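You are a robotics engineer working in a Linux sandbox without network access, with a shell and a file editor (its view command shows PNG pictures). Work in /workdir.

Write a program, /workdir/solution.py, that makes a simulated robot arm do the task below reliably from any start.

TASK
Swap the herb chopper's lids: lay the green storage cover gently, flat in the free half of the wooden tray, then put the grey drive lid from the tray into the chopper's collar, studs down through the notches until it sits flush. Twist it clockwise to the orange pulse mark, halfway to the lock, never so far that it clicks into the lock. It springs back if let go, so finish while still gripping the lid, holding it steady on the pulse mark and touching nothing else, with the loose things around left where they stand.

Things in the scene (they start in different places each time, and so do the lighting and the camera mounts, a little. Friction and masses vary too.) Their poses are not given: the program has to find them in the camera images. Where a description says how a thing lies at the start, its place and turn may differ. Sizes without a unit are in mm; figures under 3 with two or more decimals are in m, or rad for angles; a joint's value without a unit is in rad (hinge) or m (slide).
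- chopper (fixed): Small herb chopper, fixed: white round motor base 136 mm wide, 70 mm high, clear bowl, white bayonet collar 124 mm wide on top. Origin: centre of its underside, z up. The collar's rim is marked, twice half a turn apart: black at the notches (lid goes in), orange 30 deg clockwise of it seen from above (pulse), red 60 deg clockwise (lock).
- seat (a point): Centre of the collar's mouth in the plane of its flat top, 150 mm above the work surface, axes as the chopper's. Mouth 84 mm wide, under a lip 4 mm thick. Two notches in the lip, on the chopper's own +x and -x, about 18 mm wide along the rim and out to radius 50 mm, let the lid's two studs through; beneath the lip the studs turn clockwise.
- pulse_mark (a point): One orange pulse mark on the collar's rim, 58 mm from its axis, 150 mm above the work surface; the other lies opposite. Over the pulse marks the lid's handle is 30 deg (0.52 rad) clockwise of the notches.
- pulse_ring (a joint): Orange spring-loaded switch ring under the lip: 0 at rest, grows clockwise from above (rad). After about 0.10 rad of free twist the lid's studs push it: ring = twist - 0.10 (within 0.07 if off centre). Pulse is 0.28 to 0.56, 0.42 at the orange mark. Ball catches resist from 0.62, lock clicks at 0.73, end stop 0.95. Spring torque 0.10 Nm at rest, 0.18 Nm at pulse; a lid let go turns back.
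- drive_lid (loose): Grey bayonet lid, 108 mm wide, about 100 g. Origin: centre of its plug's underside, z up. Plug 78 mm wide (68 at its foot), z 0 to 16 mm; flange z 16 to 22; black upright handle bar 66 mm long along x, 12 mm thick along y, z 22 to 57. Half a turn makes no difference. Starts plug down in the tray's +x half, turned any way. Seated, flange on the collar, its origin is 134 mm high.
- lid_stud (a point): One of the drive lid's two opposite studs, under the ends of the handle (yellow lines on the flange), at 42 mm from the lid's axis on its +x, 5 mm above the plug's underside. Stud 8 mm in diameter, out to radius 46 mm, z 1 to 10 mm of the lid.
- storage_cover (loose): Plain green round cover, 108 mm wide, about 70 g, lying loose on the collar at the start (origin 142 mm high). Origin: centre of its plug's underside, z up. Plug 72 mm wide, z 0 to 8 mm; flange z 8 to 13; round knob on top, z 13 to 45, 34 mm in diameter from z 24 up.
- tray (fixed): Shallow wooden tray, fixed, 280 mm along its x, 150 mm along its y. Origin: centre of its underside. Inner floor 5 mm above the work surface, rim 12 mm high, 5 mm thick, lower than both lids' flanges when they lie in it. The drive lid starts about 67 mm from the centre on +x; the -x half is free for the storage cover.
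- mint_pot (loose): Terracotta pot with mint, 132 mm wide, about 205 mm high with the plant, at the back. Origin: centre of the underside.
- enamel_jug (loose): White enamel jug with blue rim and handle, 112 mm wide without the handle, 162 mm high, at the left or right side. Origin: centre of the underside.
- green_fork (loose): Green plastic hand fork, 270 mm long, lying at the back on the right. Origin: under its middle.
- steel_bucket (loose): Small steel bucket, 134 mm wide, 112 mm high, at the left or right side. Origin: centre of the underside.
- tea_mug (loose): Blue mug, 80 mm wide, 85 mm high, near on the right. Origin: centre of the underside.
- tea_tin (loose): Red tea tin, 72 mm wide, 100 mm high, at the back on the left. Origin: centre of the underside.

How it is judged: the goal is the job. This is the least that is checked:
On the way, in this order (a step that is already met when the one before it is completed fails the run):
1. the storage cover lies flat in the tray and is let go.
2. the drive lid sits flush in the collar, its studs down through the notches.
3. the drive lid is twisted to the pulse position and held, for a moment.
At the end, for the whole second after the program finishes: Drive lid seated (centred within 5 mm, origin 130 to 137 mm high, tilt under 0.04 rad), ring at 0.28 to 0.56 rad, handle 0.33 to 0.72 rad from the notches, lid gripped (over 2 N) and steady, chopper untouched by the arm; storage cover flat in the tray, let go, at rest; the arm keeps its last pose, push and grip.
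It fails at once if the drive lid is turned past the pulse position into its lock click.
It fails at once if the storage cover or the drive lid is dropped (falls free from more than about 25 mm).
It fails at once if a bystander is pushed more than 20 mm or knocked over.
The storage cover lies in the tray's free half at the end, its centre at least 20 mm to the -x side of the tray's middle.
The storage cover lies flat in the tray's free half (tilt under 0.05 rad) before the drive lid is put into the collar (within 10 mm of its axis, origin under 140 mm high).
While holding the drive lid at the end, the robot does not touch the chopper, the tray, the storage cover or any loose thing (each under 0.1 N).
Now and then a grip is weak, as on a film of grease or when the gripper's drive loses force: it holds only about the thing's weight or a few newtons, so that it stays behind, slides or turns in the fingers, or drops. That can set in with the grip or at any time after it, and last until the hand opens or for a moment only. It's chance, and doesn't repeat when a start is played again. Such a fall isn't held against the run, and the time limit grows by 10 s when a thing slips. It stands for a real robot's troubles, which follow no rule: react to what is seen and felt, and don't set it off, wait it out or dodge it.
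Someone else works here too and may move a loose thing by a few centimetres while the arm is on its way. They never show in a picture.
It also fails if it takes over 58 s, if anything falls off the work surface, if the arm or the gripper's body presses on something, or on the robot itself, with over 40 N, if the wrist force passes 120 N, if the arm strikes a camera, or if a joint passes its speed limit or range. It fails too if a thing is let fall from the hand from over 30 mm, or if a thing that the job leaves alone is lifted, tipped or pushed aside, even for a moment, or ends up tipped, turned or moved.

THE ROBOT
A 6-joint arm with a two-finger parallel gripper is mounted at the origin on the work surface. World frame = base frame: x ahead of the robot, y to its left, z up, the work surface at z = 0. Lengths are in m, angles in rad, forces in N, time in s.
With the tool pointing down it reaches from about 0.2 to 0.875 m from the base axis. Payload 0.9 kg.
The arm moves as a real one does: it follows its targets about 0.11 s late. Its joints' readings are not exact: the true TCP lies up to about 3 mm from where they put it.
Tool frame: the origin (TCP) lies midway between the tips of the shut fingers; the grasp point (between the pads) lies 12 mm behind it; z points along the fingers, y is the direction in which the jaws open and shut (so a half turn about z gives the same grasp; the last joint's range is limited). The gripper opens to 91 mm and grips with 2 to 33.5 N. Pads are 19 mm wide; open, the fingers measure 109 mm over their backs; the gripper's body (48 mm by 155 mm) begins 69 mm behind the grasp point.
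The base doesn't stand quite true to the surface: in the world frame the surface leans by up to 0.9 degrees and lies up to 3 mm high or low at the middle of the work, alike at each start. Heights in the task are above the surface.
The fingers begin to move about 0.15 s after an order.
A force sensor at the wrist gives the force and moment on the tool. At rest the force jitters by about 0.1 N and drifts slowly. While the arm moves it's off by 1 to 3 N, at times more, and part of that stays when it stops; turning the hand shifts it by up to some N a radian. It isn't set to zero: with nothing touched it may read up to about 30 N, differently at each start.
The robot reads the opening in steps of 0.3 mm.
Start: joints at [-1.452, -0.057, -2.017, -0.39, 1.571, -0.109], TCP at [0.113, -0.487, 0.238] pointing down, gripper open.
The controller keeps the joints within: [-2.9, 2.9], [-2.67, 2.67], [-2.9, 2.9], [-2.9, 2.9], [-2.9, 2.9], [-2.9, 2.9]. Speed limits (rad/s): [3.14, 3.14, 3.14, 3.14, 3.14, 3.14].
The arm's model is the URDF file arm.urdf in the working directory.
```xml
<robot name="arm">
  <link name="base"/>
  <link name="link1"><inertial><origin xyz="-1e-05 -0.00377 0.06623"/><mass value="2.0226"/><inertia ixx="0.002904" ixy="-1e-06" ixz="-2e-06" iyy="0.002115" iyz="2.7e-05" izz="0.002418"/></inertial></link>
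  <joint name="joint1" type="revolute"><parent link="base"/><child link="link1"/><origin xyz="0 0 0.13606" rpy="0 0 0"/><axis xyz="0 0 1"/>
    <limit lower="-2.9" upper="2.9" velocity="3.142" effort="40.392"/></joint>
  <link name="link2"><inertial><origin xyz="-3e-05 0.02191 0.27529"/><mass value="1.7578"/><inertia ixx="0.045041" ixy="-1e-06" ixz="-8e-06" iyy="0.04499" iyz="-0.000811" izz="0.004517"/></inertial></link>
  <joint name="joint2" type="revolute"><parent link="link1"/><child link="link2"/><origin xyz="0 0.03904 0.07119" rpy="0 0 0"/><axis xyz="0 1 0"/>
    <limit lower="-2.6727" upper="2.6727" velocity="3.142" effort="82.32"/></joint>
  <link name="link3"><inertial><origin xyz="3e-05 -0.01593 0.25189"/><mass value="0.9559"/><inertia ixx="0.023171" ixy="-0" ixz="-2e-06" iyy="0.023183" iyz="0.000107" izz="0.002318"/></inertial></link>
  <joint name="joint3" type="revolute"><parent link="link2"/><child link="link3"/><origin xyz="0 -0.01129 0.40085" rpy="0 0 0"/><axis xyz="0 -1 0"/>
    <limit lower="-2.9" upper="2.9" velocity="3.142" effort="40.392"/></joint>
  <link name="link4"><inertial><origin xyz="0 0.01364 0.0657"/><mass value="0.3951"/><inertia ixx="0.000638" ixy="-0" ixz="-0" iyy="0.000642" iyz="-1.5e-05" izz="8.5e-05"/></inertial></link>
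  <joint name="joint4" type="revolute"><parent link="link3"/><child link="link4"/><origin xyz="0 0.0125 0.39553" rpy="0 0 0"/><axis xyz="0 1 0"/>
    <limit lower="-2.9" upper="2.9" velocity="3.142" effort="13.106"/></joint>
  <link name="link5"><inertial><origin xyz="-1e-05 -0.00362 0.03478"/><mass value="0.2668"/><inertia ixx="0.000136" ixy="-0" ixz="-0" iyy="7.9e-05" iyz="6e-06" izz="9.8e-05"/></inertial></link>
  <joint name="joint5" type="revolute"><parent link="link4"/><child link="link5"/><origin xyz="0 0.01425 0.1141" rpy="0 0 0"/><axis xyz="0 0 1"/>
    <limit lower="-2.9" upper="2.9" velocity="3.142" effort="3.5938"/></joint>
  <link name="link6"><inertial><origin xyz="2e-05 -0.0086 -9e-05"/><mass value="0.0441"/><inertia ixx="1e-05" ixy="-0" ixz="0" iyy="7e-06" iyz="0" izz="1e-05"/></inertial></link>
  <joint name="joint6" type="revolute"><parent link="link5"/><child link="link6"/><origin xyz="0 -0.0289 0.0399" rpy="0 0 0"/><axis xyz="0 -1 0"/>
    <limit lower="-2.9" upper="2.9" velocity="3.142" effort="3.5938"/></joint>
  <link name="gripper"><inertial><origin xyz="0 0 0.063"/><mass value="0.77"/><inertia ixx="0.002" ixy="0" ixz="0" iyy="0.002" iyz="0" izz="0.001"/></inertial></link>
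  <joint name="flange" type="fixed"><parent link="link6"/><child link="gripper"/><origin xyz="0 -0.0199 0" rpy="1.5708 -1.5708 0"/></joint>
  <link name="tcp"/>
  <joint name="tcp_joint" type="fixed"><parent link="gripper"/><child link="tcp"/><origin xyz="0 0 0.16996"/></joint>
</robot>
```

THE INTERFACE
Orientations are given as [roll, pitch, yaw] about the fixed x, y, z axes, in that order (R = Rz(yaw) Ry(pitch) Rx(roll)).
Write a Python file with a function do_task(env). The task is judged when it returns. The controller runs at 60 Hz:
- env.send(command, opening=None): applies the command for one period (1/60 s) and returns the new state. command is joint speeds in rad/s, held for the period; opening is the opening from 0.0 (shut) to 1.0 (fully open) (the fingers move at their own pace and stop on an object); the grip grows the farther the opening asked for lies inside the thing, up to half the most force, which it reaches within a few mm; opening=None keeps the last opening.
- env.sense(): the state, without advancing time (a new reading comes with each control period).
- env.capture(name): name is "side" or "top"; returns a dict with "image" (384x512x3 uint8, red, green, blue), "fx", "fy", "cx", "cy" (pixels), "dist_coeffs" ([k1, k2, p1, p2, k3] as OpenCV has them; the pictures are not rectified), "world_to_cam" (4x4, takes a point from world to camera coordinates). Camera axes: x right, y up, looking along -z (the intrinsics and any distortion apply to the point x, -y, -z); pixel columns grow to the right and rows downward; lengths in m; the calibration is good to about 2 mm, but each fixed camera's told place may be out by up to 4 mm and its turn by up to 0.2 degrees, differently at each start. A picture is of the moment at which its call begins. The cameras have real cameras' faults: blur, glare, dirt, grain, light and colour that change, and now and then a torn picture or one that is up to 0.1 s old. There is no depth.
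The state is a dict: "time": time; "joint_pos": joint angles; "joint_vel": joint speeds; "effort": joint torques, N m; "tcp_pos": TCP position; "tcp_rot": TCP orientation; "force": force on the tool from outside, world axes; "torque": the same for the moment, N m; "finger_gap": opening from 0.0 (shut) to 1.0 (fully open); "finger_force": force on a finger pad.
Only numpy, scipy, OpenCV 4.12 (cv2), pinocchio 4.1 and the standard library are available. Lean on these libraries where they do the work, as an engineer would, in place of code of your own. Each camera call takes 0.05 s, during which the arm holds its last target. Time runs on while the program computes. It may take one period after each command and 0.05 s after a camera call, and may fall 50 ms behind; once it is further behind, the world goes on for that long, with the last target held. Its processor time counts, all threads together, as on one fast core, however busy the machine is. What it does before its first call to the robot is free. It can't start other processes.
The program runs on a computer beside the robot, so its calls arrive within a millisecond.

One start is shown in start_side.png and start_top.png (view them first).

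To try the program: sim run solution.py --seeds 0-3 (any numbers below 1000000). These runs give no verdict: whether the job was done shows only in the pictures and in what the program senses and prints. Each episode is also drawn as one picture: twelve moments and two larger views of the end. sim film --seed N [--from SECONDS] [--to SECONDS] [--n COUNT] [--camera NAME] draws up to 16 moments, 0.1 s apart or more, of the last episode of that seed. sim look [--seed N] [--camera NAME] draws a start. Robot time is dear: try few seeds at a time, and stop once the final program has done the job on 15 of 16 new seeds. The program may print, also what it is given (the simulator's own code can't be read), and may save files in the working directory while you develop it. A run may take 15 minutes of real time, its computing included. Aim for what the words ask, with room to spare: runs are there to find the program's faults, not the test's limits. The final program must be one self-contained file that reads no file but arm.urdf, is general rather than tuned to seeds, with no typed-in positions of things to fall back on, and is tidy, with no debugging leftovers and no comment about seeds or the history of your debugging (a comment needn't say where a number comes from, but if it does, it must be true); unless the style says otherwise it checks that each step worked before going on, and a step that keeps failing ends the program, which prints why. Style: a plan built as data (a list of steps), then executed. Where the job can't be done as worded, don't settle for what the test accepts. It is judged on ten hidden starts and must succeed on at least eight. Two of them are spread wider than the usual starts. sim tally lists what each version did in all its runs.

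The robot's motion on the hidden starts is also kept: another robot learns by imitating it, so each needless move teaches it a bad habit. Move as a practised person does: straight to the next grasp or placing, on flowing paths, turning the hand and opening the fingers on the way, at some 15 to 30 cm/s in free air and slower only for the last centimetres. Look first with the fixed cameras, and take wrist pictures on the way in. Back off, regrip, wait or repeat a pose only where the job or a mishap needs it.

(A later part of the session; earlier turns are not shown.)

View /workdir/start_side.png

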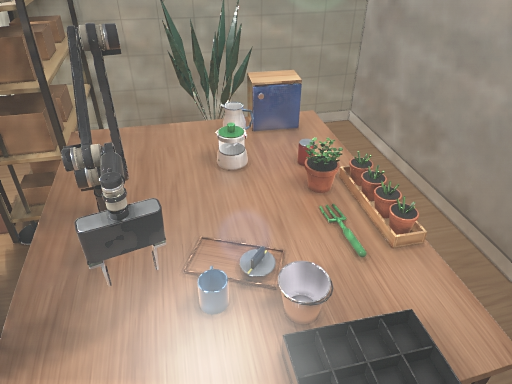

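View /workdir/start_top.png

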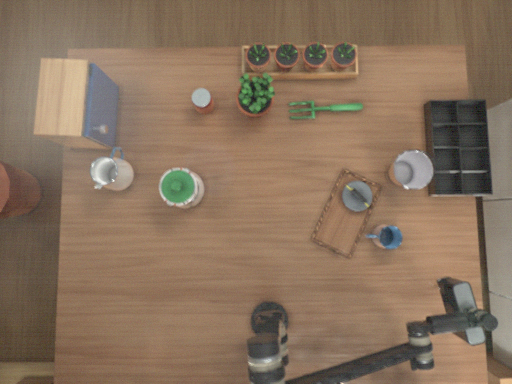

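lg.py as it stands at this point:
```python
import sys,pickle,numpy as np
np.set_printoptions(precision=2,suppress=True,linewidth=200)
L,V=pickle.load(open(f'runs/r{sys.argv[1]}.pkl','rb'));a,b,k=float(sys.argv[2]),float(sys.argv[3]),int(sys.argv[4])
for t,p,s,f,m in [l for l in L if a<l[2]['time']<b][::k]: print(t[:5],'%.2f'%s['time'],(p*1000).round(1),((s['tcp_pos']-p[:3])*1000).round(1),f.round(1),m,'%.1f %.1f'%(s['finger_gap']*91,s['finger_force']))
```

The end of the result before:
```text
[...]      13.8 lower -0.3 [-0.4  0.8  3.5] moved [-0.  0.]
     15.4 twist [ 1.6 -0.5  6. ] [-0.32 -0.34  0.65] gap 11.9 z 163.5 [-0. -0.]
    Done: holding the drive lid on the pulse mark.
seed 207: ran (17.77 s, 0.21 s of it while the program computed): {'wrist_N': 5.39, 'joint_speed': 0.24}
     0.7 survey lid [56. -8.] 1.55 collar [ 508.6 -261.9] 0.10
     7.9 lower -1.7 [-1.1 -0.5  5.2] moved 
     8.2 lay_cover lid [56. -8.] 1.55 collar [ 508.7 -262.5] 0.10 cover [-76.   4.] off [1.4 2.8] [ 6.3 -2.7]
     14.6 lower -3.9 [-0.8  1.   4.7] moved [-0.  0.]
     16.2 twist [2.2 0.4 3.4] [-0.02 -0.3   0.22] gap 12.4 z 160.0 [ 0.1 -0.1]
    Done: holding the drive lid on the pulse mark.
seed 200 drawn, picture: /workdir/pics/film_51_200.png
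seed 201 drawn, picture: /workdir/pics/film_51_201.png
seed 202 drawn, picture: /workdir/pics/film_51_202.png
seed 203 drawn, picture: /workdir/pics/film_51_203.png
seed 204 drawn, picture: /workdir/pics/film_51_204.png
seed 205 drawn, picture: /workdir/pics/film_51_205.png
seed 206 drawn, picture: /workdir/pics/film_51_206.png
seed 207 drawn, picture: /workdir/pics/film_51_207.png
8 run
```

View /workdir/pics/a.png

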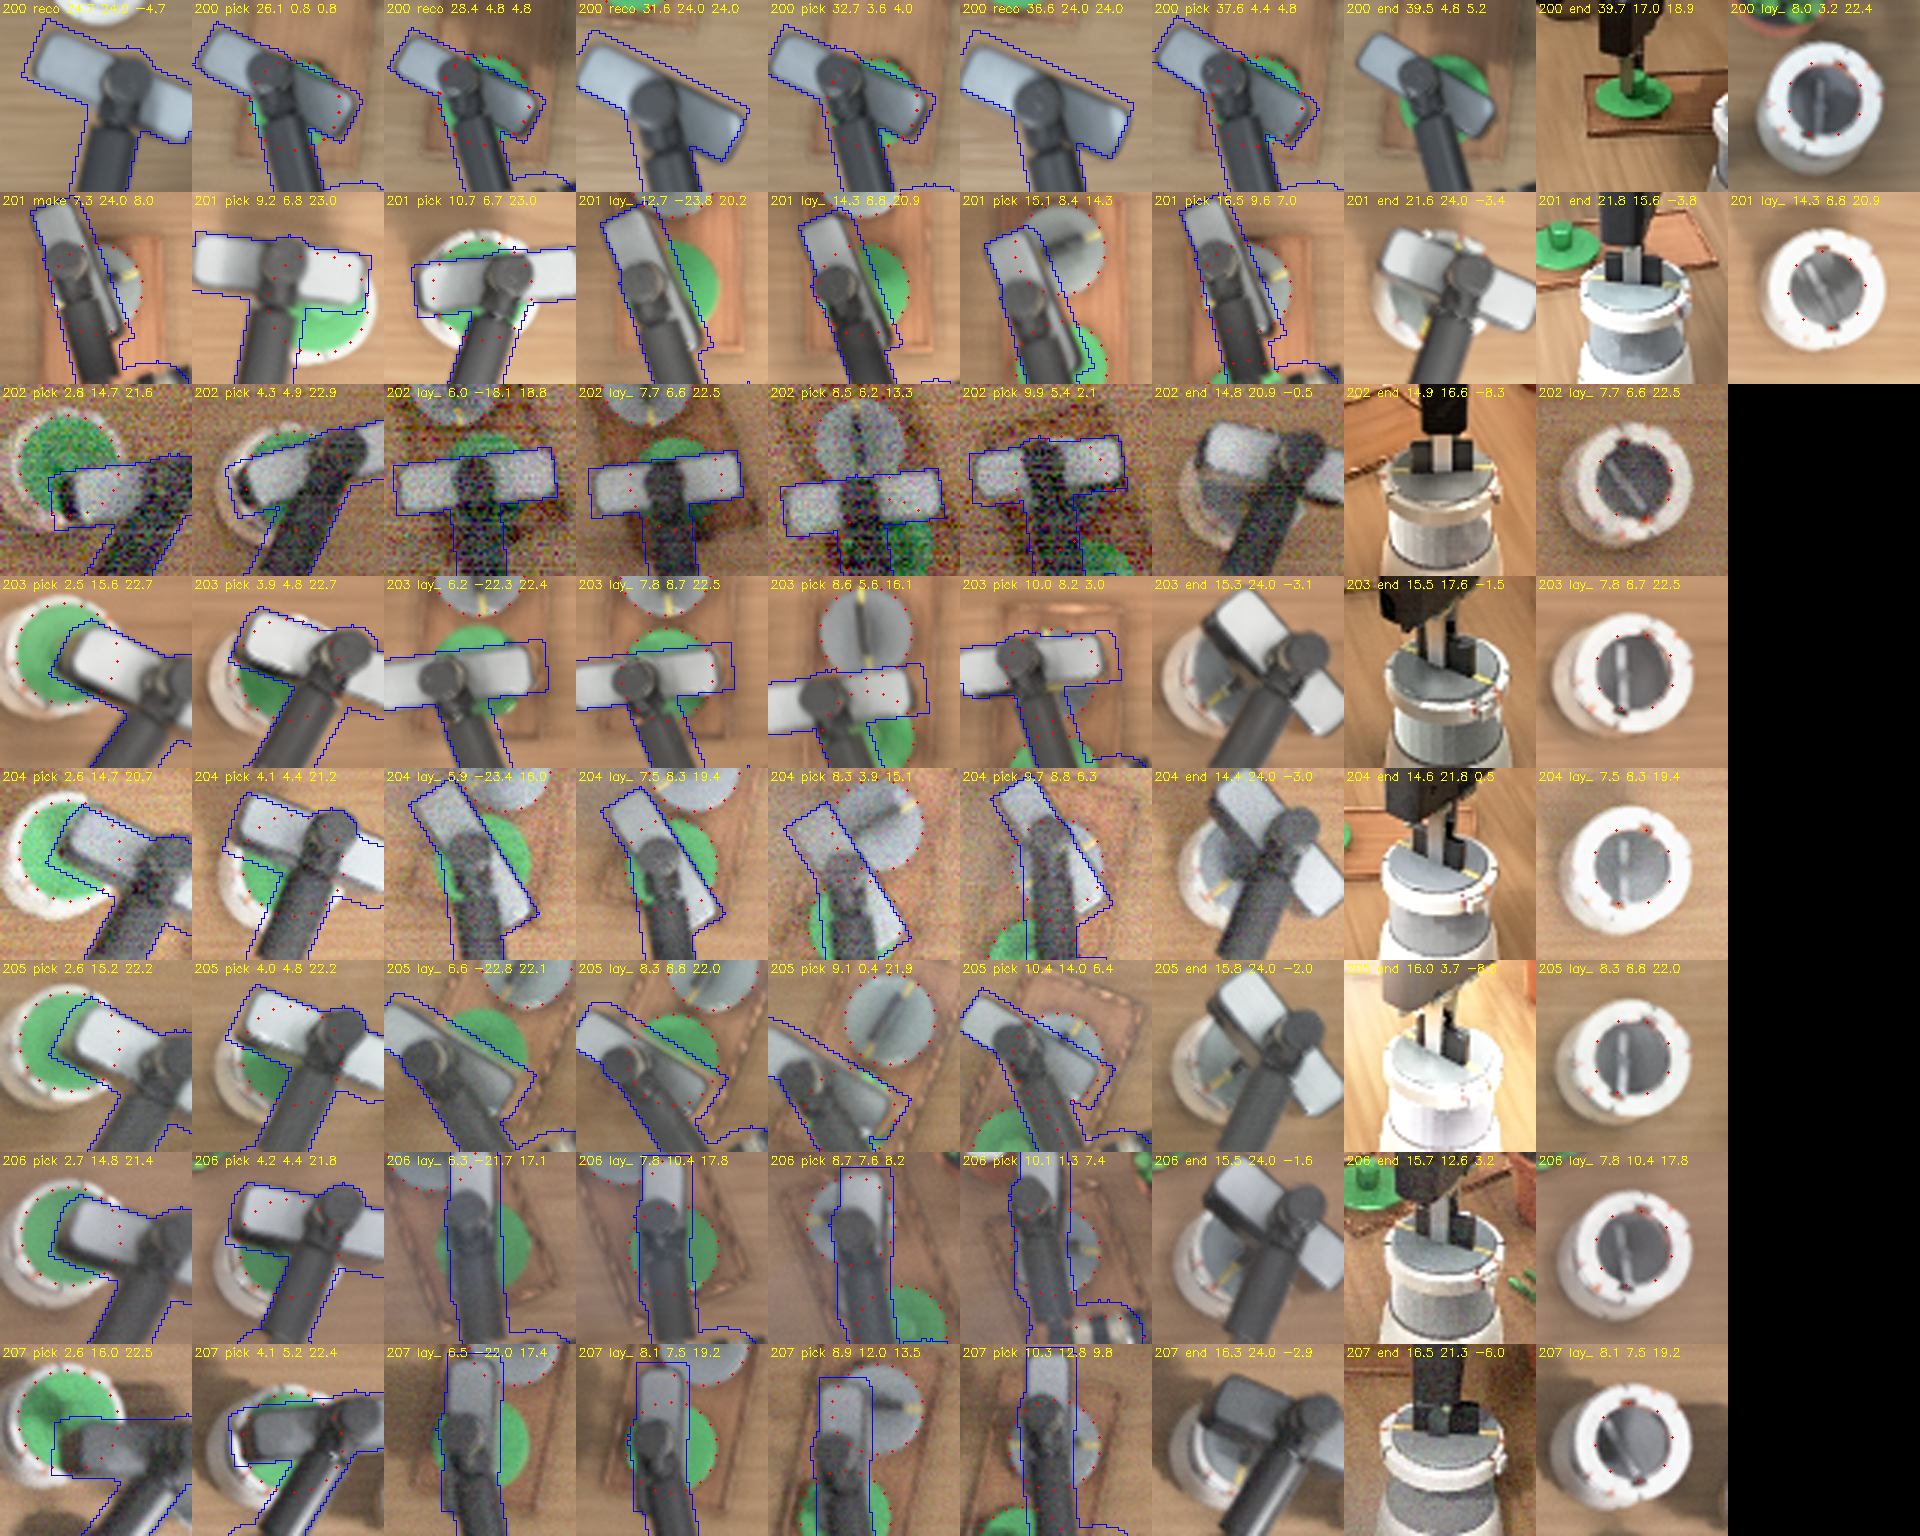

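```bash
cd /workdir; python3 lg.py 200 9.9 11.4 5; echo;python3 lg.py 200 15.8 19.2 6; echo; python3 lg.py 206 13.7 15.5 5;echo; python3 lg.py 207 13.4 16.3 8; python3 - <<'E'
import pickle,numpy as np,glob
np.set_printoptions(precision=2,suppress=True,linewidth=220)
for s in [8,9,11,15,*range(200,208)]:
    L,V=pickle.load(open(f'runs/r{s}.pkl','rb'))
    # free-air torque against yaw, and grip levels
    P=[l for l in L if l[2]['time']<3.2];y=np.array([l[1][3] for l in P]);m=np.array([l[2]['torque'][2] for l in P])
    S=[l for l in L if l[0]=='seat_lid' and l[1][2]>.06][:170];y2=np.array([l[1][3] for l in S]);m2=np.array([l[2]['torque'][2] for l in S])
    T=[l for l in L if l[0]=='twist_lid'][:92]
    print(s,'free dyaw/dT',np.round([y[-1]-y[0],m[-5:].mean()-m[:5].mean(),y2[-1]-y2[0],m2[-5:].mean()-m2[:5].mean()],2),np.array([l[4][2] for l in T[::6]]),[round(np.median([l[2]['finger_force'] for l in L if l[0]==k]),1) for k in('lay_cover','seat_lid')])
E
python3 lg.py 9 5.2 9.6 12
```

```bash
cd /workdir; sim film --seed 200 --from 10 --to 17.5 --n 6 --camera side
```

```text
pick 9.91 [ 657.6  177.2   35.  -192. ] [-0.  -0.2  0.1] [-0.5  0.2 -0.3] [-0.01  0.02 -0.01] 27.1 0.0
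pick 9.99 [ 657.6  177.2   35.  -192. ] [-0.1 -0.2  0.1] [-0.5  0.2 -0.3] [0.01 0.03 0.  ] 14.7 0.0
pick 10.07 [ 657.6  177.2   35.  -192. ] [-0.1 -0.2  0. ] [-0.6  0.4  0. ] [0.   0.02 0.01] 11.9 16.7
seat_ 10.21 [ 657.6  177.2   37.  -192. ] [-0.1 -0.2 -2. ] [-0.   0.1 -0. ] [ 0.01 -0.    0.01] 11.9 16.7
seat_ 10.29 [ 657.6  177.2   45.1 -192. ] [-0.8 -0.3 -9.9] [ 0.1 -0.3 -1.3] [ 0.   -0.02  0.01] 11.9 3.3
seat_ 10.38 [ 657.6  177.    59.5 -192.2] [ -2.3   0.1 -19.1] [-0.1  0.3 -1.4] [0.01 0.01 0.  ] 11.9 3.1
seat_ 10.46 [ 657.4  175.5   80.  -193.7] [ -2.5   1.7 -27.1] [ 0.4 -0.2 -1. ] [ 0.   -0.01 -0.  ] 11.9 3.1
seat_ 10.54 [ 656.8  171.6  103.  -197.6] [ -1.9   5.5 -30.9] [-0.3  0.3 -0.4] [0.02 0.   0.  ] 7.0 0.0
recov 10.62 [ 656.2  167.9  120.1 -201.3] [ -1.3   7.4 -25.3] [-0.6  0.8  0.4] [ 0.02  0.01 -0.  ] 1.3 0.0
recov 10.71 [ 656.1  167.2  123.5 -202. ] [-0.1  3.6 -9.6] [0.3 0.5 1.1] [0.01 0.01 0.  ] 0.5 0.0
recov 10.79 [ 656.1  167.2  123.5 -202. ] [ 0.4 -0.2 -2. ] [ 0.3 -1.1  0.5] [-0.06 -0.   -0.01] 0.5 0.0
recov 10.88 [ 656.1  167.2  123.5 -202. ] [-0.5 -0.6 -1.5] [-0.1  0.1 -0.5] [ 0.01  0.02 -0.02] 2.1 0.0
recov 10.96 [ 656.1  167.2  123.5 -202. ] [-0.8 -0.6 -1.6] [ 0.   0.1 -0.3] [0.01 0.01 0.  ] 11.9 0.0
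recov 11.04 [ 656.1  167.2  123.5 -202. ] [-0.8 -0.6 -1.6] [ 0.1  0.3 -0.5] [ 0.01  0.   -0.  ] 23.8 0.0
recov 11.12 [ 656.1  167.2  123.5 -202. ] [-0.8 -0.5 -1.4] [ 0.1  0.2 -0.2] [ 0.  0. -0.] 36.2 0.0
recov 11.21 [ 656.1  167.2  123.5 -202. ] [-0.6 -0.5 -1. ] [ 0.1  0.3 -0.2] [ 0.01  0.02 -0.01] 48.6 0.0
pick 11.39 [ 656.1  170.1  123.5 -199.1] [-0.3 -3.4 -0.4] [-0.3 -0.3 -0.1] [-0.02  0.    0.  ] 63.6 0.0

seat_ 15.81 [ 616.7  -83.4  162.5 -453.8] [ 0.3 -0.2  1.5] [-1.1  0.9  3.3] [ 0.1   0.26 -0.01] 11.9 16.7
seat_ 15.91 [ 616.7  -83.4  162.1 -453.8] [ 0.6 -0.2  1.9] [-0.9  0.8  3.6] [0.12 0.28 0.  ] 11.9 16.8
seat_ 16.01 [ 616.7  -83.4  161.9 -453.8] [ 0.8 -0.3  2.1] [-1.3  0.7  5.1] [ 0.15  0.39 -0.01] 11.9 16.8
twist 16.11 [ 616.6  -83.4  162.2 -457.5] [ 0.9 -0.3  1.8] [-1.6  0.9  6. ] [ 0.17  0.45 -0.  ] 11.9 16.8
twist 16.21 [ 616.6  -83.4  162.6 -484.6] [ 0.9 -0.3  1.4] [-0.2  0.4  5.3] [0.1  0.21 0.03] 11.9 16.8
twist 16.31 [ 616.6  -83.4  162.9 -533.2] [ 0.9 -0.6  1.1] [-0.4  0.2  5.3] [0.11 0.25 0.01] 11.9 16.8
twist 16.41 [ 616.6  -83.4  163.2 -597.2] [ 0.8 -0.6  0.8] [-0.5 -0.1  5.5] [ 0.18  0.26 -0.01] 11.9 16.8
twist 16.51 [ 616.6  -83.4  163.5 -670.7] [ 0.8 -0.7  0.5] [-0.1 -0.4  5.9] [0.18 0.19 0.05] 11.9 16.8
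twist 16.61 [ 616.6  -83.4  163.8 -747.7] [ 0.9 -0.5  0.2] [ 1.5 -0.2  4.6] [ 0.17 -0.1   0.  ] 11.9 16.8
twist 16.71 [ 616.6  -83.4  163.8 -822.2] [ 0.9 -0.4  0.2] [ 2.4 -0.3  3.9] [ 0.18 -0.23 -0.03] 11.9 16.8
twist 16.81 [ 616.9  -83.4  163.9 -888.2] [ 0.7 -0.3  0.2] [ 2.3 -0.2  3.9] [ 0.22 -0.26 -0.08] 11.9 16.8
twist 16.91 [ 617.1  -83.4  163.8 -939.8] [ 0.5 -0.1  0.3] [ 2.2 -0.2  2.9] [ 0.26 -0.28 -0.1 ] 11.9 16.8
twist 17.01 [ 617.4  -83.5  163.5 -970.9] [0.3 0.  0.6] [ 2.3 -0.1  2.7] [ 0.31 -0.25 -0.13] 11.9 16.8
twist 17.11 [ 617.4  -83.5  163.4 -977.4] [0.4 0.  0.7] [ 1.8 -0.1  3.7] [ 0.37 -0.1  -0.13] 11.9 16.8
twist 17.21 [ 617.4  -83.5  163.4 -977.4] [0.4 0.  0.7] [ 1.7 -0.3  3.9] [ 0.37 -0.13 -0.13] 11.9 16.8
twist 17.31 [ 617.4  -83.5  163.4 -977.4] [0.4 0.  0.7] [ 2.  -0.2  4.1] [ 0.39 -0.2  -0.14] 11.9 16.8
twist 17.41 [ 617.4  -83.5  163.4 -977.4] [0.4 0.  0.7] [ 2.2 -0.1  4.3] [ 0.43 -0.25 -0.12] 11.9 16.8
twist 17.51 [ 617.4  -83.5  163.4 -977.4] [0.4 0.  0.7] [ 2.2 -0.   4.6] [ 0.44 -0.3  -0.13] 11.9 16.8
recov 17.61 [ 617.4  -83.5  163.4 -977.4] [0.4 0.  0.7] [2.4 0.  4.9] [ 0.46 -0.35 -0.14] 11.9 16.8
recov 17.71 [ 617.4  -83.5  163.4 -977.4] [0.4 0.  0.7] [ 2.9 -0.1  5.1] [ 0.47 -0.4  -0.14] 11.9 16.8
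recov 17.81 [ 617.8  -83.5  163.6 -970.9] [0.  0.  0.4] [ 2.6 -0.1  5.3] [ 0.49 -0.38 -0.12] 11.9 16.8
recov 17.91 [ 617.9  -83.5  163.9 -939.8] [-0.1  0.   0.1] [ 2.1 -0.1  5.4] [ 0.52 -0.32 -0.23] 11.9 16.8
recov 18.01 [ 618.   -83.5  164.1 -888.2] [-0.2 -0.  -0.1] [1.7 0.2 5.3] [ 0.49 -0.33 -0.22] 11.9 16.8
recov 18.11 [ 618.   -83.5  164.4 -822.2] [-0.3 -0.1 -0.4] [1.7 0.  5.2] [ 0.46 -0.25 -0.22] 11.9 16.8
recov 18.21 [ 618.   -83.5  164.7 -747.7] [-0.4 -0.2 -0.7] [1.1 0.2 5.5] [ 0.41 -0.16 -0.2 ] 11.9 16.8
recov 18.31 [ 618.   -83.5  165.1 -670.7] [-0.5 -0.3 -1.1] [0.8 0.  6.3] [ 0.34 -0.18 -0.17] 11.9 16.8
recov 18.41 [ 618.   -83.5  165.5 -597.2] [-0.6 -0.5 -1.5] [0.4 0.3 5.7] [ 0.25 -0.2  -0.12] 11.9 16.8
recov 18.51 [ 618.   -83.5  165.9 -533.2] [-0.7 -0.6 -1.9] [ 0.2 -0.6  5.3] [ 0.16 -0.24 -0.09] 11.9 16.8
recov 18.61 [ 618.   -83.5  166.3 -484.6] [-0.8 -0.6 -2.2] [0.1 0.3 5.9] [ 0.1  -0.19 -0.15] 11.9 16.8
recov 18.71 [ 618.   -83.5  166.6 -457.5] [-1.  -0.6 -2.6] [0.1 0.1 4.8] [ 0.03 -0.27 -0.1 ] 11.9 16.8
recov 18.81 [ 618.   -83.5  166.7 -453.8] [-1.1 -0.7 -2.6] [ 0.4 -0.1  4.6] [-0.01 -0.34 -0.07] 11.9 16.8
recov 18.91 [ 618.   -83.5  166.7 -453.8] [-1.3 -0.7 -2.5] [0.8 0.  3.4] [-0.   -0.3  -0.03] 11.9 16.8
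recov 19.01 [ 618.   -83.5  166.7 -453.8] [-2.2 -0.4 -3.4] [-0.3  0.4  0.7] [ 0.05  0.   -0.  ] 21.2 0.0
pick 19.11 [ 617.5  -83.5  165.7 -453.8] [-1.6 -0.2 -2.3] [-0.4  0.2 -0.1] [0.01 0.05 0.  ] 35.2 0.0

seat_ 13.71 [ 544.7 -198.6  162.7 -244.3] [ 0.8 -0.3  1. ] [-0.5  0.6  3.4] [-0.1   0.05 -0.05] 11.9 16.7
seat_ 13.79 [ 544.7 -198.6  162.4 -244.3] [ 0.8 -0.3  1.3] [-0.6  0.7  3.5] [-0.06  0.06 -0.03] 11.9 16.7
twist 13.88 [ 544.7 -198.6  162.3 -246. ] [ 0.7 -0.4  1.4] [-0.3  0.5  3.5] [-0.08 -0.02 -0.04] 11.9 16.7
twist 13.96 [ 544.7 -198.6  162.2 -263.4] [ 0.7 -0.4  1.5] [0.2 0.3 3.8] [-0.12 -0.09 -0.02] 11.9 16.7
twist 14.04 [ 544.7 -198.6  162.2 -297.2] [ 0.9 -0.1  1.4] [1.2 0.  4. ] [-0.2  -0.27  0.04] 11.9 16.7
twist 14.12 [ 544.7 -198.6  162.2 -343.7] [1.1 0.5 1.4] [1.3 1.  4.2] [-0.14 -0.28  0.08] 11.9 16.8
twist 14.21 [ 544.7 -198.6  162.2 -399.5] [0.9 0.2 1.3] [-0.  -0.1  3.9] [-0.33 -0.14  0.21] 11.9 16.8
twist 14.29 [ 544.7 -198.7  162.2 -461.3] [ 0.3 -1.6  1.3] [-0.1 -0.9  4.5] [-0.33 -0.1   0.26] 11.9 16.8
twist 14.38 [ 544.7 -198.7  162.3 -525.4] [ 0.3 -1.6  1.3] [ 0.4 -0.5  4. ] [-0.27 -0.13  0.32] 11.9 16.8
twist 14.46 [ 544.7 -198.7  162.4 -588.6] [ 0.3 -1.5  1.2] [ 0.5 -0.8  4.5] [-0.25 -0.15  0.39] 11.9 16.8
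twist 14.54 [ 544.7 -198.7  162.4 -647.2] [ 0.3 -1.5  1.1] [ 0.8 -0.3  4.6] [-0.27 -0.19  0.44] 11.9 16.8
twist 14.62 [ 544.7 -198.7  162.6 -697.9] [ 0.3 -1.5  0.9] [ 1.1 -0.4  4.6] [-0.29 -0.2   0.5 ] 11.9 16.8
twist 14.71 [ 544.7 -198.7  162.7 -737.1] [ 0.3 -1.4  0.8] [ 1.2 -0.8  4.7] [-0.3  -0.26  0.54] 11.9 16.8
twist 14.79 [ 544.7 -198.7  162.9 -761.5] [ 0.3 -1.4  0.7] [ 1.5 -0.8  5.2] [-0.32 -0.29  0.59] 11.9 16.8
twist 14.88 [ 544.7 -198.7  163.  -767.9] [ 0.3 -1.4  0.5] [ 1.8 -0.7  5.9] [-0.34 -0.34  0.6 ] 11.9 16.8
twist 14.96 [ 544.7 -198.7  163.  -767.9] [ 0.2 -1.3  0.5] [ 1.8 -0.7  5.9] [-0.34 -0.34  0.61] 11.9 16.8
twist 15.04 [ 544.7 -198.7  163.  -767.9] [ 0.2 -1.3  0.5] [ 1.7 -0.5  6. ] [-0.32 -0.33  0.63] 11.9 16.8
twist 15.12 [ 544.7 -198.7  163.  -767.9] [ 0.2 -1.3  0.5] [ 1.6 -0.5  5.9] [-0.33 -0.32  0.64] 11.9 16.8
twist 15.21 [ 544.7 -198.7  163.  -767.9] [ 0.2 -1.3  0.5] [ 1.7 -0.6  6.1] [-0.33 -0.34  0.64] 11.9 16.8
twist 15.29 [ 544.7 -198.7  163.  -767.9] [ 0.2 -1.3  0.5] [ 1.5 -0.6  6. ] [-0.34 -0.32  0.65] 11.9 16.8

seat_ 13.41 [ 510.1 -259.7  168.8  104.7] [-0.2  0.2  1.9] [-0.   0.2 -0.4] [0.04 0.   0.  ] 11.9 16.7
seat_ 13.54 [ 510.1 -259.7  166.1  104.7] [-0.2  0.1  1.9] [-0.1  0.4 -0. ] [ 0.04 -0.    0.  ] 11.9 16.7
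seat_ 13.68 [ 510.1 -259.7  163.5  104.7] [-0.3  0.1  1.8] [0.1 0.4 0.2] [0.05 0.01 0.  ] 11.9 16.7
seat_ 13.81 [ 510.1 -259.7  161.8  104.7] [ 0.6 -0.3  2.4] [-0.3  0.7  3.2] [-0.01  0.08 -0.02] 11.9 16.7
seat_ 13.94 [ 510.1 -259.7  162.3  104.7] [ 0.7 -0.3  1.5] [0.3 0.5 2.4] [-0.06 -0.06 -0.  ] 11.9 16.7
seat_ 14.07 [ 510.1 -259.7  161.6  104.7] [ 0.4 -0.3  1.4] [0.4 0.2 2.8] [-0.12 -0.08 -0.01] 11.9 16.8
seat_ 14.21 [ 510.1 -259.7  161.   104.7] [-0.1 -0.3  0.8] [0.4 0.2 3.1] [-0.13 -0.06  0.  ] 11.9 16.8
seat_ 14.34 [ 510.1 -259.7  160.5  104.7] [-0.3 -0.4  0.5] [0.4 0.2 2.8] [-0.14 -0.05  0.01] 11.9 16.8
seat_ 14.47 [ 510.1 -259.7  159.9  104.7] [-0.5 -0.4  0.3] [0.2 0.3 2.9] [-0.12 -0.04 -0.  ] 11.9 16.8
seat_ 14.61 [ 510.1 -259.7  159.6  104.7] [-0.3 -0.4  0.5] [-0.8  0.9  4.5] [-0.04  0.1   0.01] 11.9 17.6
twist 14.74 [ 510.1 -259.7  159.8   94.7] [-0.2 -0.4  0.3] [-0.9  0.9  5. ] [-0.05  0.13 -0.  ] 11.9 17.9
twist 14.88 [ 510.1 -259.7  160.    43.5] [-0.1 -0.2  0.1] [0.4 0.4 4.7] [-0.16 -0.07  0.05] 11.9 18.0
twist 15.01 [ 510.1 -259.7  160.1  -38.7] [ 0.2  0.2 -0.1] [-0.1  0.   5.3] [-0.1   0.02  0.05] 11.9 18.0
twist 15.14 [ 510.1 -259.8  160.3 -137.8] [ 0.3  0.5 -0.2] [ 1.8 -1.   3.2] [-0.2  -0.33  0.15] 11.9 18.0
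twist 15.28 [ 510.2 -259.8  160.2 -239.5] [ 0.5  1.  -0.2] [0.3 0.8 4.8] [-0.   -0.01  0.23] 12.1 18.4
twist 15.41 [ 510.2 -259.8  160.4 -329.7] [ 0.5  1.1 -0.4] [0.1 0.4 4.7] [ 0.   -0.01  0.26] 12.7 18.8
twist 15.54 [ 510.2 -259.8  160.7 -394.2] [ 0.5  1.2 -0.7] [ 0.3 -0.   5.3] [-0.02 -0.01  0.27] 13.2 19.0
twist 15.68 [ 510.2 -259.8  161.1 -418.9] [ 0.5  1.3 -1.1] [ 0.8 -0.1  6. ] [-0.04 -0.04  0.27] 13.4 19.3
twist 15.81 [ 510.2 -259.8  161.1 -418.9] [ 0.5  1.4 -1.1] [ 1.7 -0.5  4.8] [-0.17 -0.24  0.24] 13.2 19.0
twist 15.94 [ 510.2 -259.8  161.1 -418.9] [ 0.4  1.4 -1.1] [ 1.9 -0.6  4.6] [-0.19 -0.28  0.24] 13.2 19.0
twist 16.07 [ 510.2 -259.8  161.1 -418.9] [ 0.4  1.5 -1.1] [ 1.9 -0.4  4. ] [-0.16 -0.24  0.23] 12.9 18.8
8 free dyaw/dT [ 1.73 -0.05  1.48 -0.04] [-0.02  0.06  0.05  0.05  0.04  0.17  0.19  0.19  0.19  0.24  0.25  0.24  0.23  0.23  0.23  0.23] [np.float64(11.8), np.float64(16.7)]
9 free dyaw/dT [ 1.18  0.07 -1.29  0.22] [0.   0.01 0.05 0.09 0.1  0.22 0.24 0.27 0.3  0.28 0.28 0.28 0.25 0.23 0.23 0.23] [np.float64(8.6), np.float64(16.7)]
11 free dyaw/dT [ 0.68  0.09 -0.78 -0.08] [-0.01  0.01  0.05  0.04  0.08  0.16  0.16  0.16  0.16  0.15  0.16  0.22  0.27  0.28  0.27  0.27] [np.float64(16.7), np.float64(16.7)]
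15 free dyaw/dT [ 0.9   0.05 -0.49 -0.06] [-0.01 -0.    0.06  0.05  0.12  0.15  0.17  0.18  0.2   0.2   0.2   0.18  0.19  0.18  0.19  0.18] [np.float64(16.7), np.float64(16.7)]
200 free dyaw/dT [ 0.87  0.43 -0.26 -0.23] [-0.01 -0.01  0.02  0.01 -0.04  0.04 -0.01 -0.06 -0.09 -0.11 -0.15 -0.14 -0.15 -0.13 -0.13 -0.13] [np.float64(16.8), np.float64(16.7)]
201 free dyaw/dT [ 0.15  0.    1.29 -0.15] [-0.05 -0.01  0.05  0.12  0.18  0.19  0.22  0.25  0.27  0.3   0.31  0.35  0.37  0.38  0.39  0.34] [np.float64(16.7), np.float64(16.7)]
202 free dyaw/dT [ 1.62 -0.23  0.15 -0.03] [-0.05  0.    0.05  0.05  0.05  0.16  0.25  0.3   0.3   0.28  0.28  0.25  0.26  0.25  0.26  0.25] [np.float64(16.7), np.float64(16.7)]
203 free dyaw/dT [ 0.96 -0.05 -0.48  0.13] [0.01 0.   0.07 0.1  0.13 0.22 0.25 0.28 0.28 0.3  0.29 0.34 0.37 0.37 0.36 0.36] [np.float64(11.2), np.float64(16.7)]
204 free dyaw/dT [ 0.96  0.05  0.63 -0.02] [-0.05 -0.01  0.05  0.06  0.08  0.2   0.2   0.2   0.21  0.21  0.22  0.21  0.18  0.18  0.16  0.16] [np.float64(16.7), np.float64(16.7)]
205 free dyaw/dT [0.91 0.1  0.14 0.03] [-0.03 -0.01  0.07  0.08  0.14  0.15  0.16  0.16  0.16  0.15  0.16  0.21  0.22  0.23  0.23  0.22] [np.float64(16.8), np.float64(16.7)]
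206 free dyaw/dT [ 1.1  -0.59  1.36 -0.59] [-0.03 -0.02  0.04  0.09  0.21  0.3   0.38  0.44  0.51  0.57  0.6   0.62  0.63  0.63  0.63  0.64] [np.float64(16.7), np.float64(16.7)]
207 free dyaw/dT [ 1.45  0.17 -1.45  0.06] [-0.01  0.01  0.04  0.04  0.05  0.14  0.23  0.26  0.26  0.27  0.27  0.25  0.24  0.24  0.23  0.22] [np.float64(16.7), np.float64(16.7)]
pick 5.22 [599.9 287.6 163.  366.5] [ 0.5 -1.5  0. ] [ 0.  -0.4  0.1] [-0.01  0.01  0.  ] 64.9 0.0
pick 5.42 [599.9 287.6 163.  366.5] [ 0.1 -0.7  0. ] [ 0.1 -0.3  0.1] [-0.01  0.01 -0.01] 36.7 0.0
lay_c 5.77 [599.9 287.6 167.5 366.5] [-0.1 -0.3 -4.5] [ 0.4 -0.   0.6] [ 0.   -0.02 -0.02] 33.6 8.6
lay_c 5.97 [597.6 282.  191.6 382.2] [  0.2   4.7 -15.5] [ 0.2  0.7 -0.7] [ 0.03 -0.03 -0.  ] 33.3 8.6
lay_c 6.17 [582.8 245.5 202.8 483.1] [ 8.1 25.9 -2.9] [ 0.7  0.7 -0.3] [ 0.09 -0.02 -0.01] 33.3 8.6
lay_c 6.37 [563.7 198.5 203.  613.5] [ 9.5 27.9  1. ] [-0.   0.2 -0.7] [ 0.06 -0.01 -0.02] 33.3 8.6
lay_c 6.57 [544.6 151.4 203.  743.8] [10.3 25.5  1.1] [-0.4  1.3 -0.7] [ 0.08 -0.01 -0.04] 33.3 8.6
lay_c 6.77 [525.5 104.3 203.  874.1] [10.5 24.9  1.1] [-0.6 -0.3 -0.6] [ 0.1  -0.01 -0.06] 33.3 8.6
lay_c 6.97 [ 506.4   57.3  203.  1004.5] [10.6 24.9  1.2] [-0.9  0.2 -0.4] [ 0.13 -0.   -0.08] 33.3 8.6
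lay_c 7.17 [ 487.3   10.2  203.  1134.8] [10.7 24.8  1.3] [-0.8 -0.5 -0.9] [ 0.15  0.   -0.11] 33.3 8.6
lay_c 7.37 [ 468.2  -36.8  201.5 1265.1] [11.1 24.7  2.8] [-1.1 -1.7 -0.9] [ 0.18  0.01 -0.14] 33.3 8.6
lay_c 7.57 [ 449.2  -83.4  194.5 1394.3] [10.8 24.4  5.6] [-1.9  0.  -0.5] [ 0.21  0.02 -0.15] 33.3 8.6
lay_c 7.77 [ 430.9 -128.5  178.9 1519.2] [10.5 23.3 10.6] [-1.3 -0.1 -0.6] [ 0.22  0.03 -0.18] 33.3 8.6
lay_c 7.97 [ 414.7 -168.5  149.9 1630. ] [ 9.6 19.9 19.1] [-1.1 -0.9 -0.4] [ 0.23  0.07 -0.2 ] 33.3 8.6
lay_c 8.17 [ 403.8 -195.2  105.  1704. ] [ 6.8 11.8 27.1] [-1.6 -1.5 -0.2] [ 0.22  0.07 -0.21] 33.3 8.6
lay_c 8.42 [ 400.7 -202.9   68.3 1725.3] [ 1.1  1.8 12.9] [-2.2 -0.5 -1.7] [ 0.28  0.13 -0.23] 33.3 8.6
lay_c 8.62 [ 400.3 -203.9   47.4 1727.9] [ 1.4 -0.2 11.8] [-1.7 -0.8 -0.8] [ 0.25  0.09 -0.23] 33.3 8.6
lay_c 8.82 [ 400.3 -203.9   38.6 1727.9] [ 1. -0.  5.] [ 0.2  0.  -0.2] [ 0.  0. -0.] 33.3 8.6
lay_c 9.02 [ 400.3 -203.9   34.1 1727.9] [0.7 0.6 2.9] [ 0.1  0.1 -0.1] [ 0.02 -0.01 -0.  ] 33.3 8.6
lay_c 9.22 [ 400.3 -203.9   29.8 1727.9] [0.1 0.3 2.2] [ 0.1 -0.   0.4] [0.   0.01 0.  ] 33.3 8.6
lay_c 9.42 [ 400.3 -203.9   25.5 1727.9] [-0.2  0.1  2.1] [-0.   0.1 -0.1] [ 0.01 -0.01  0.01] 33.3 8.6
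```

```text
picture: /workdir/pics/part_0_200.png
```

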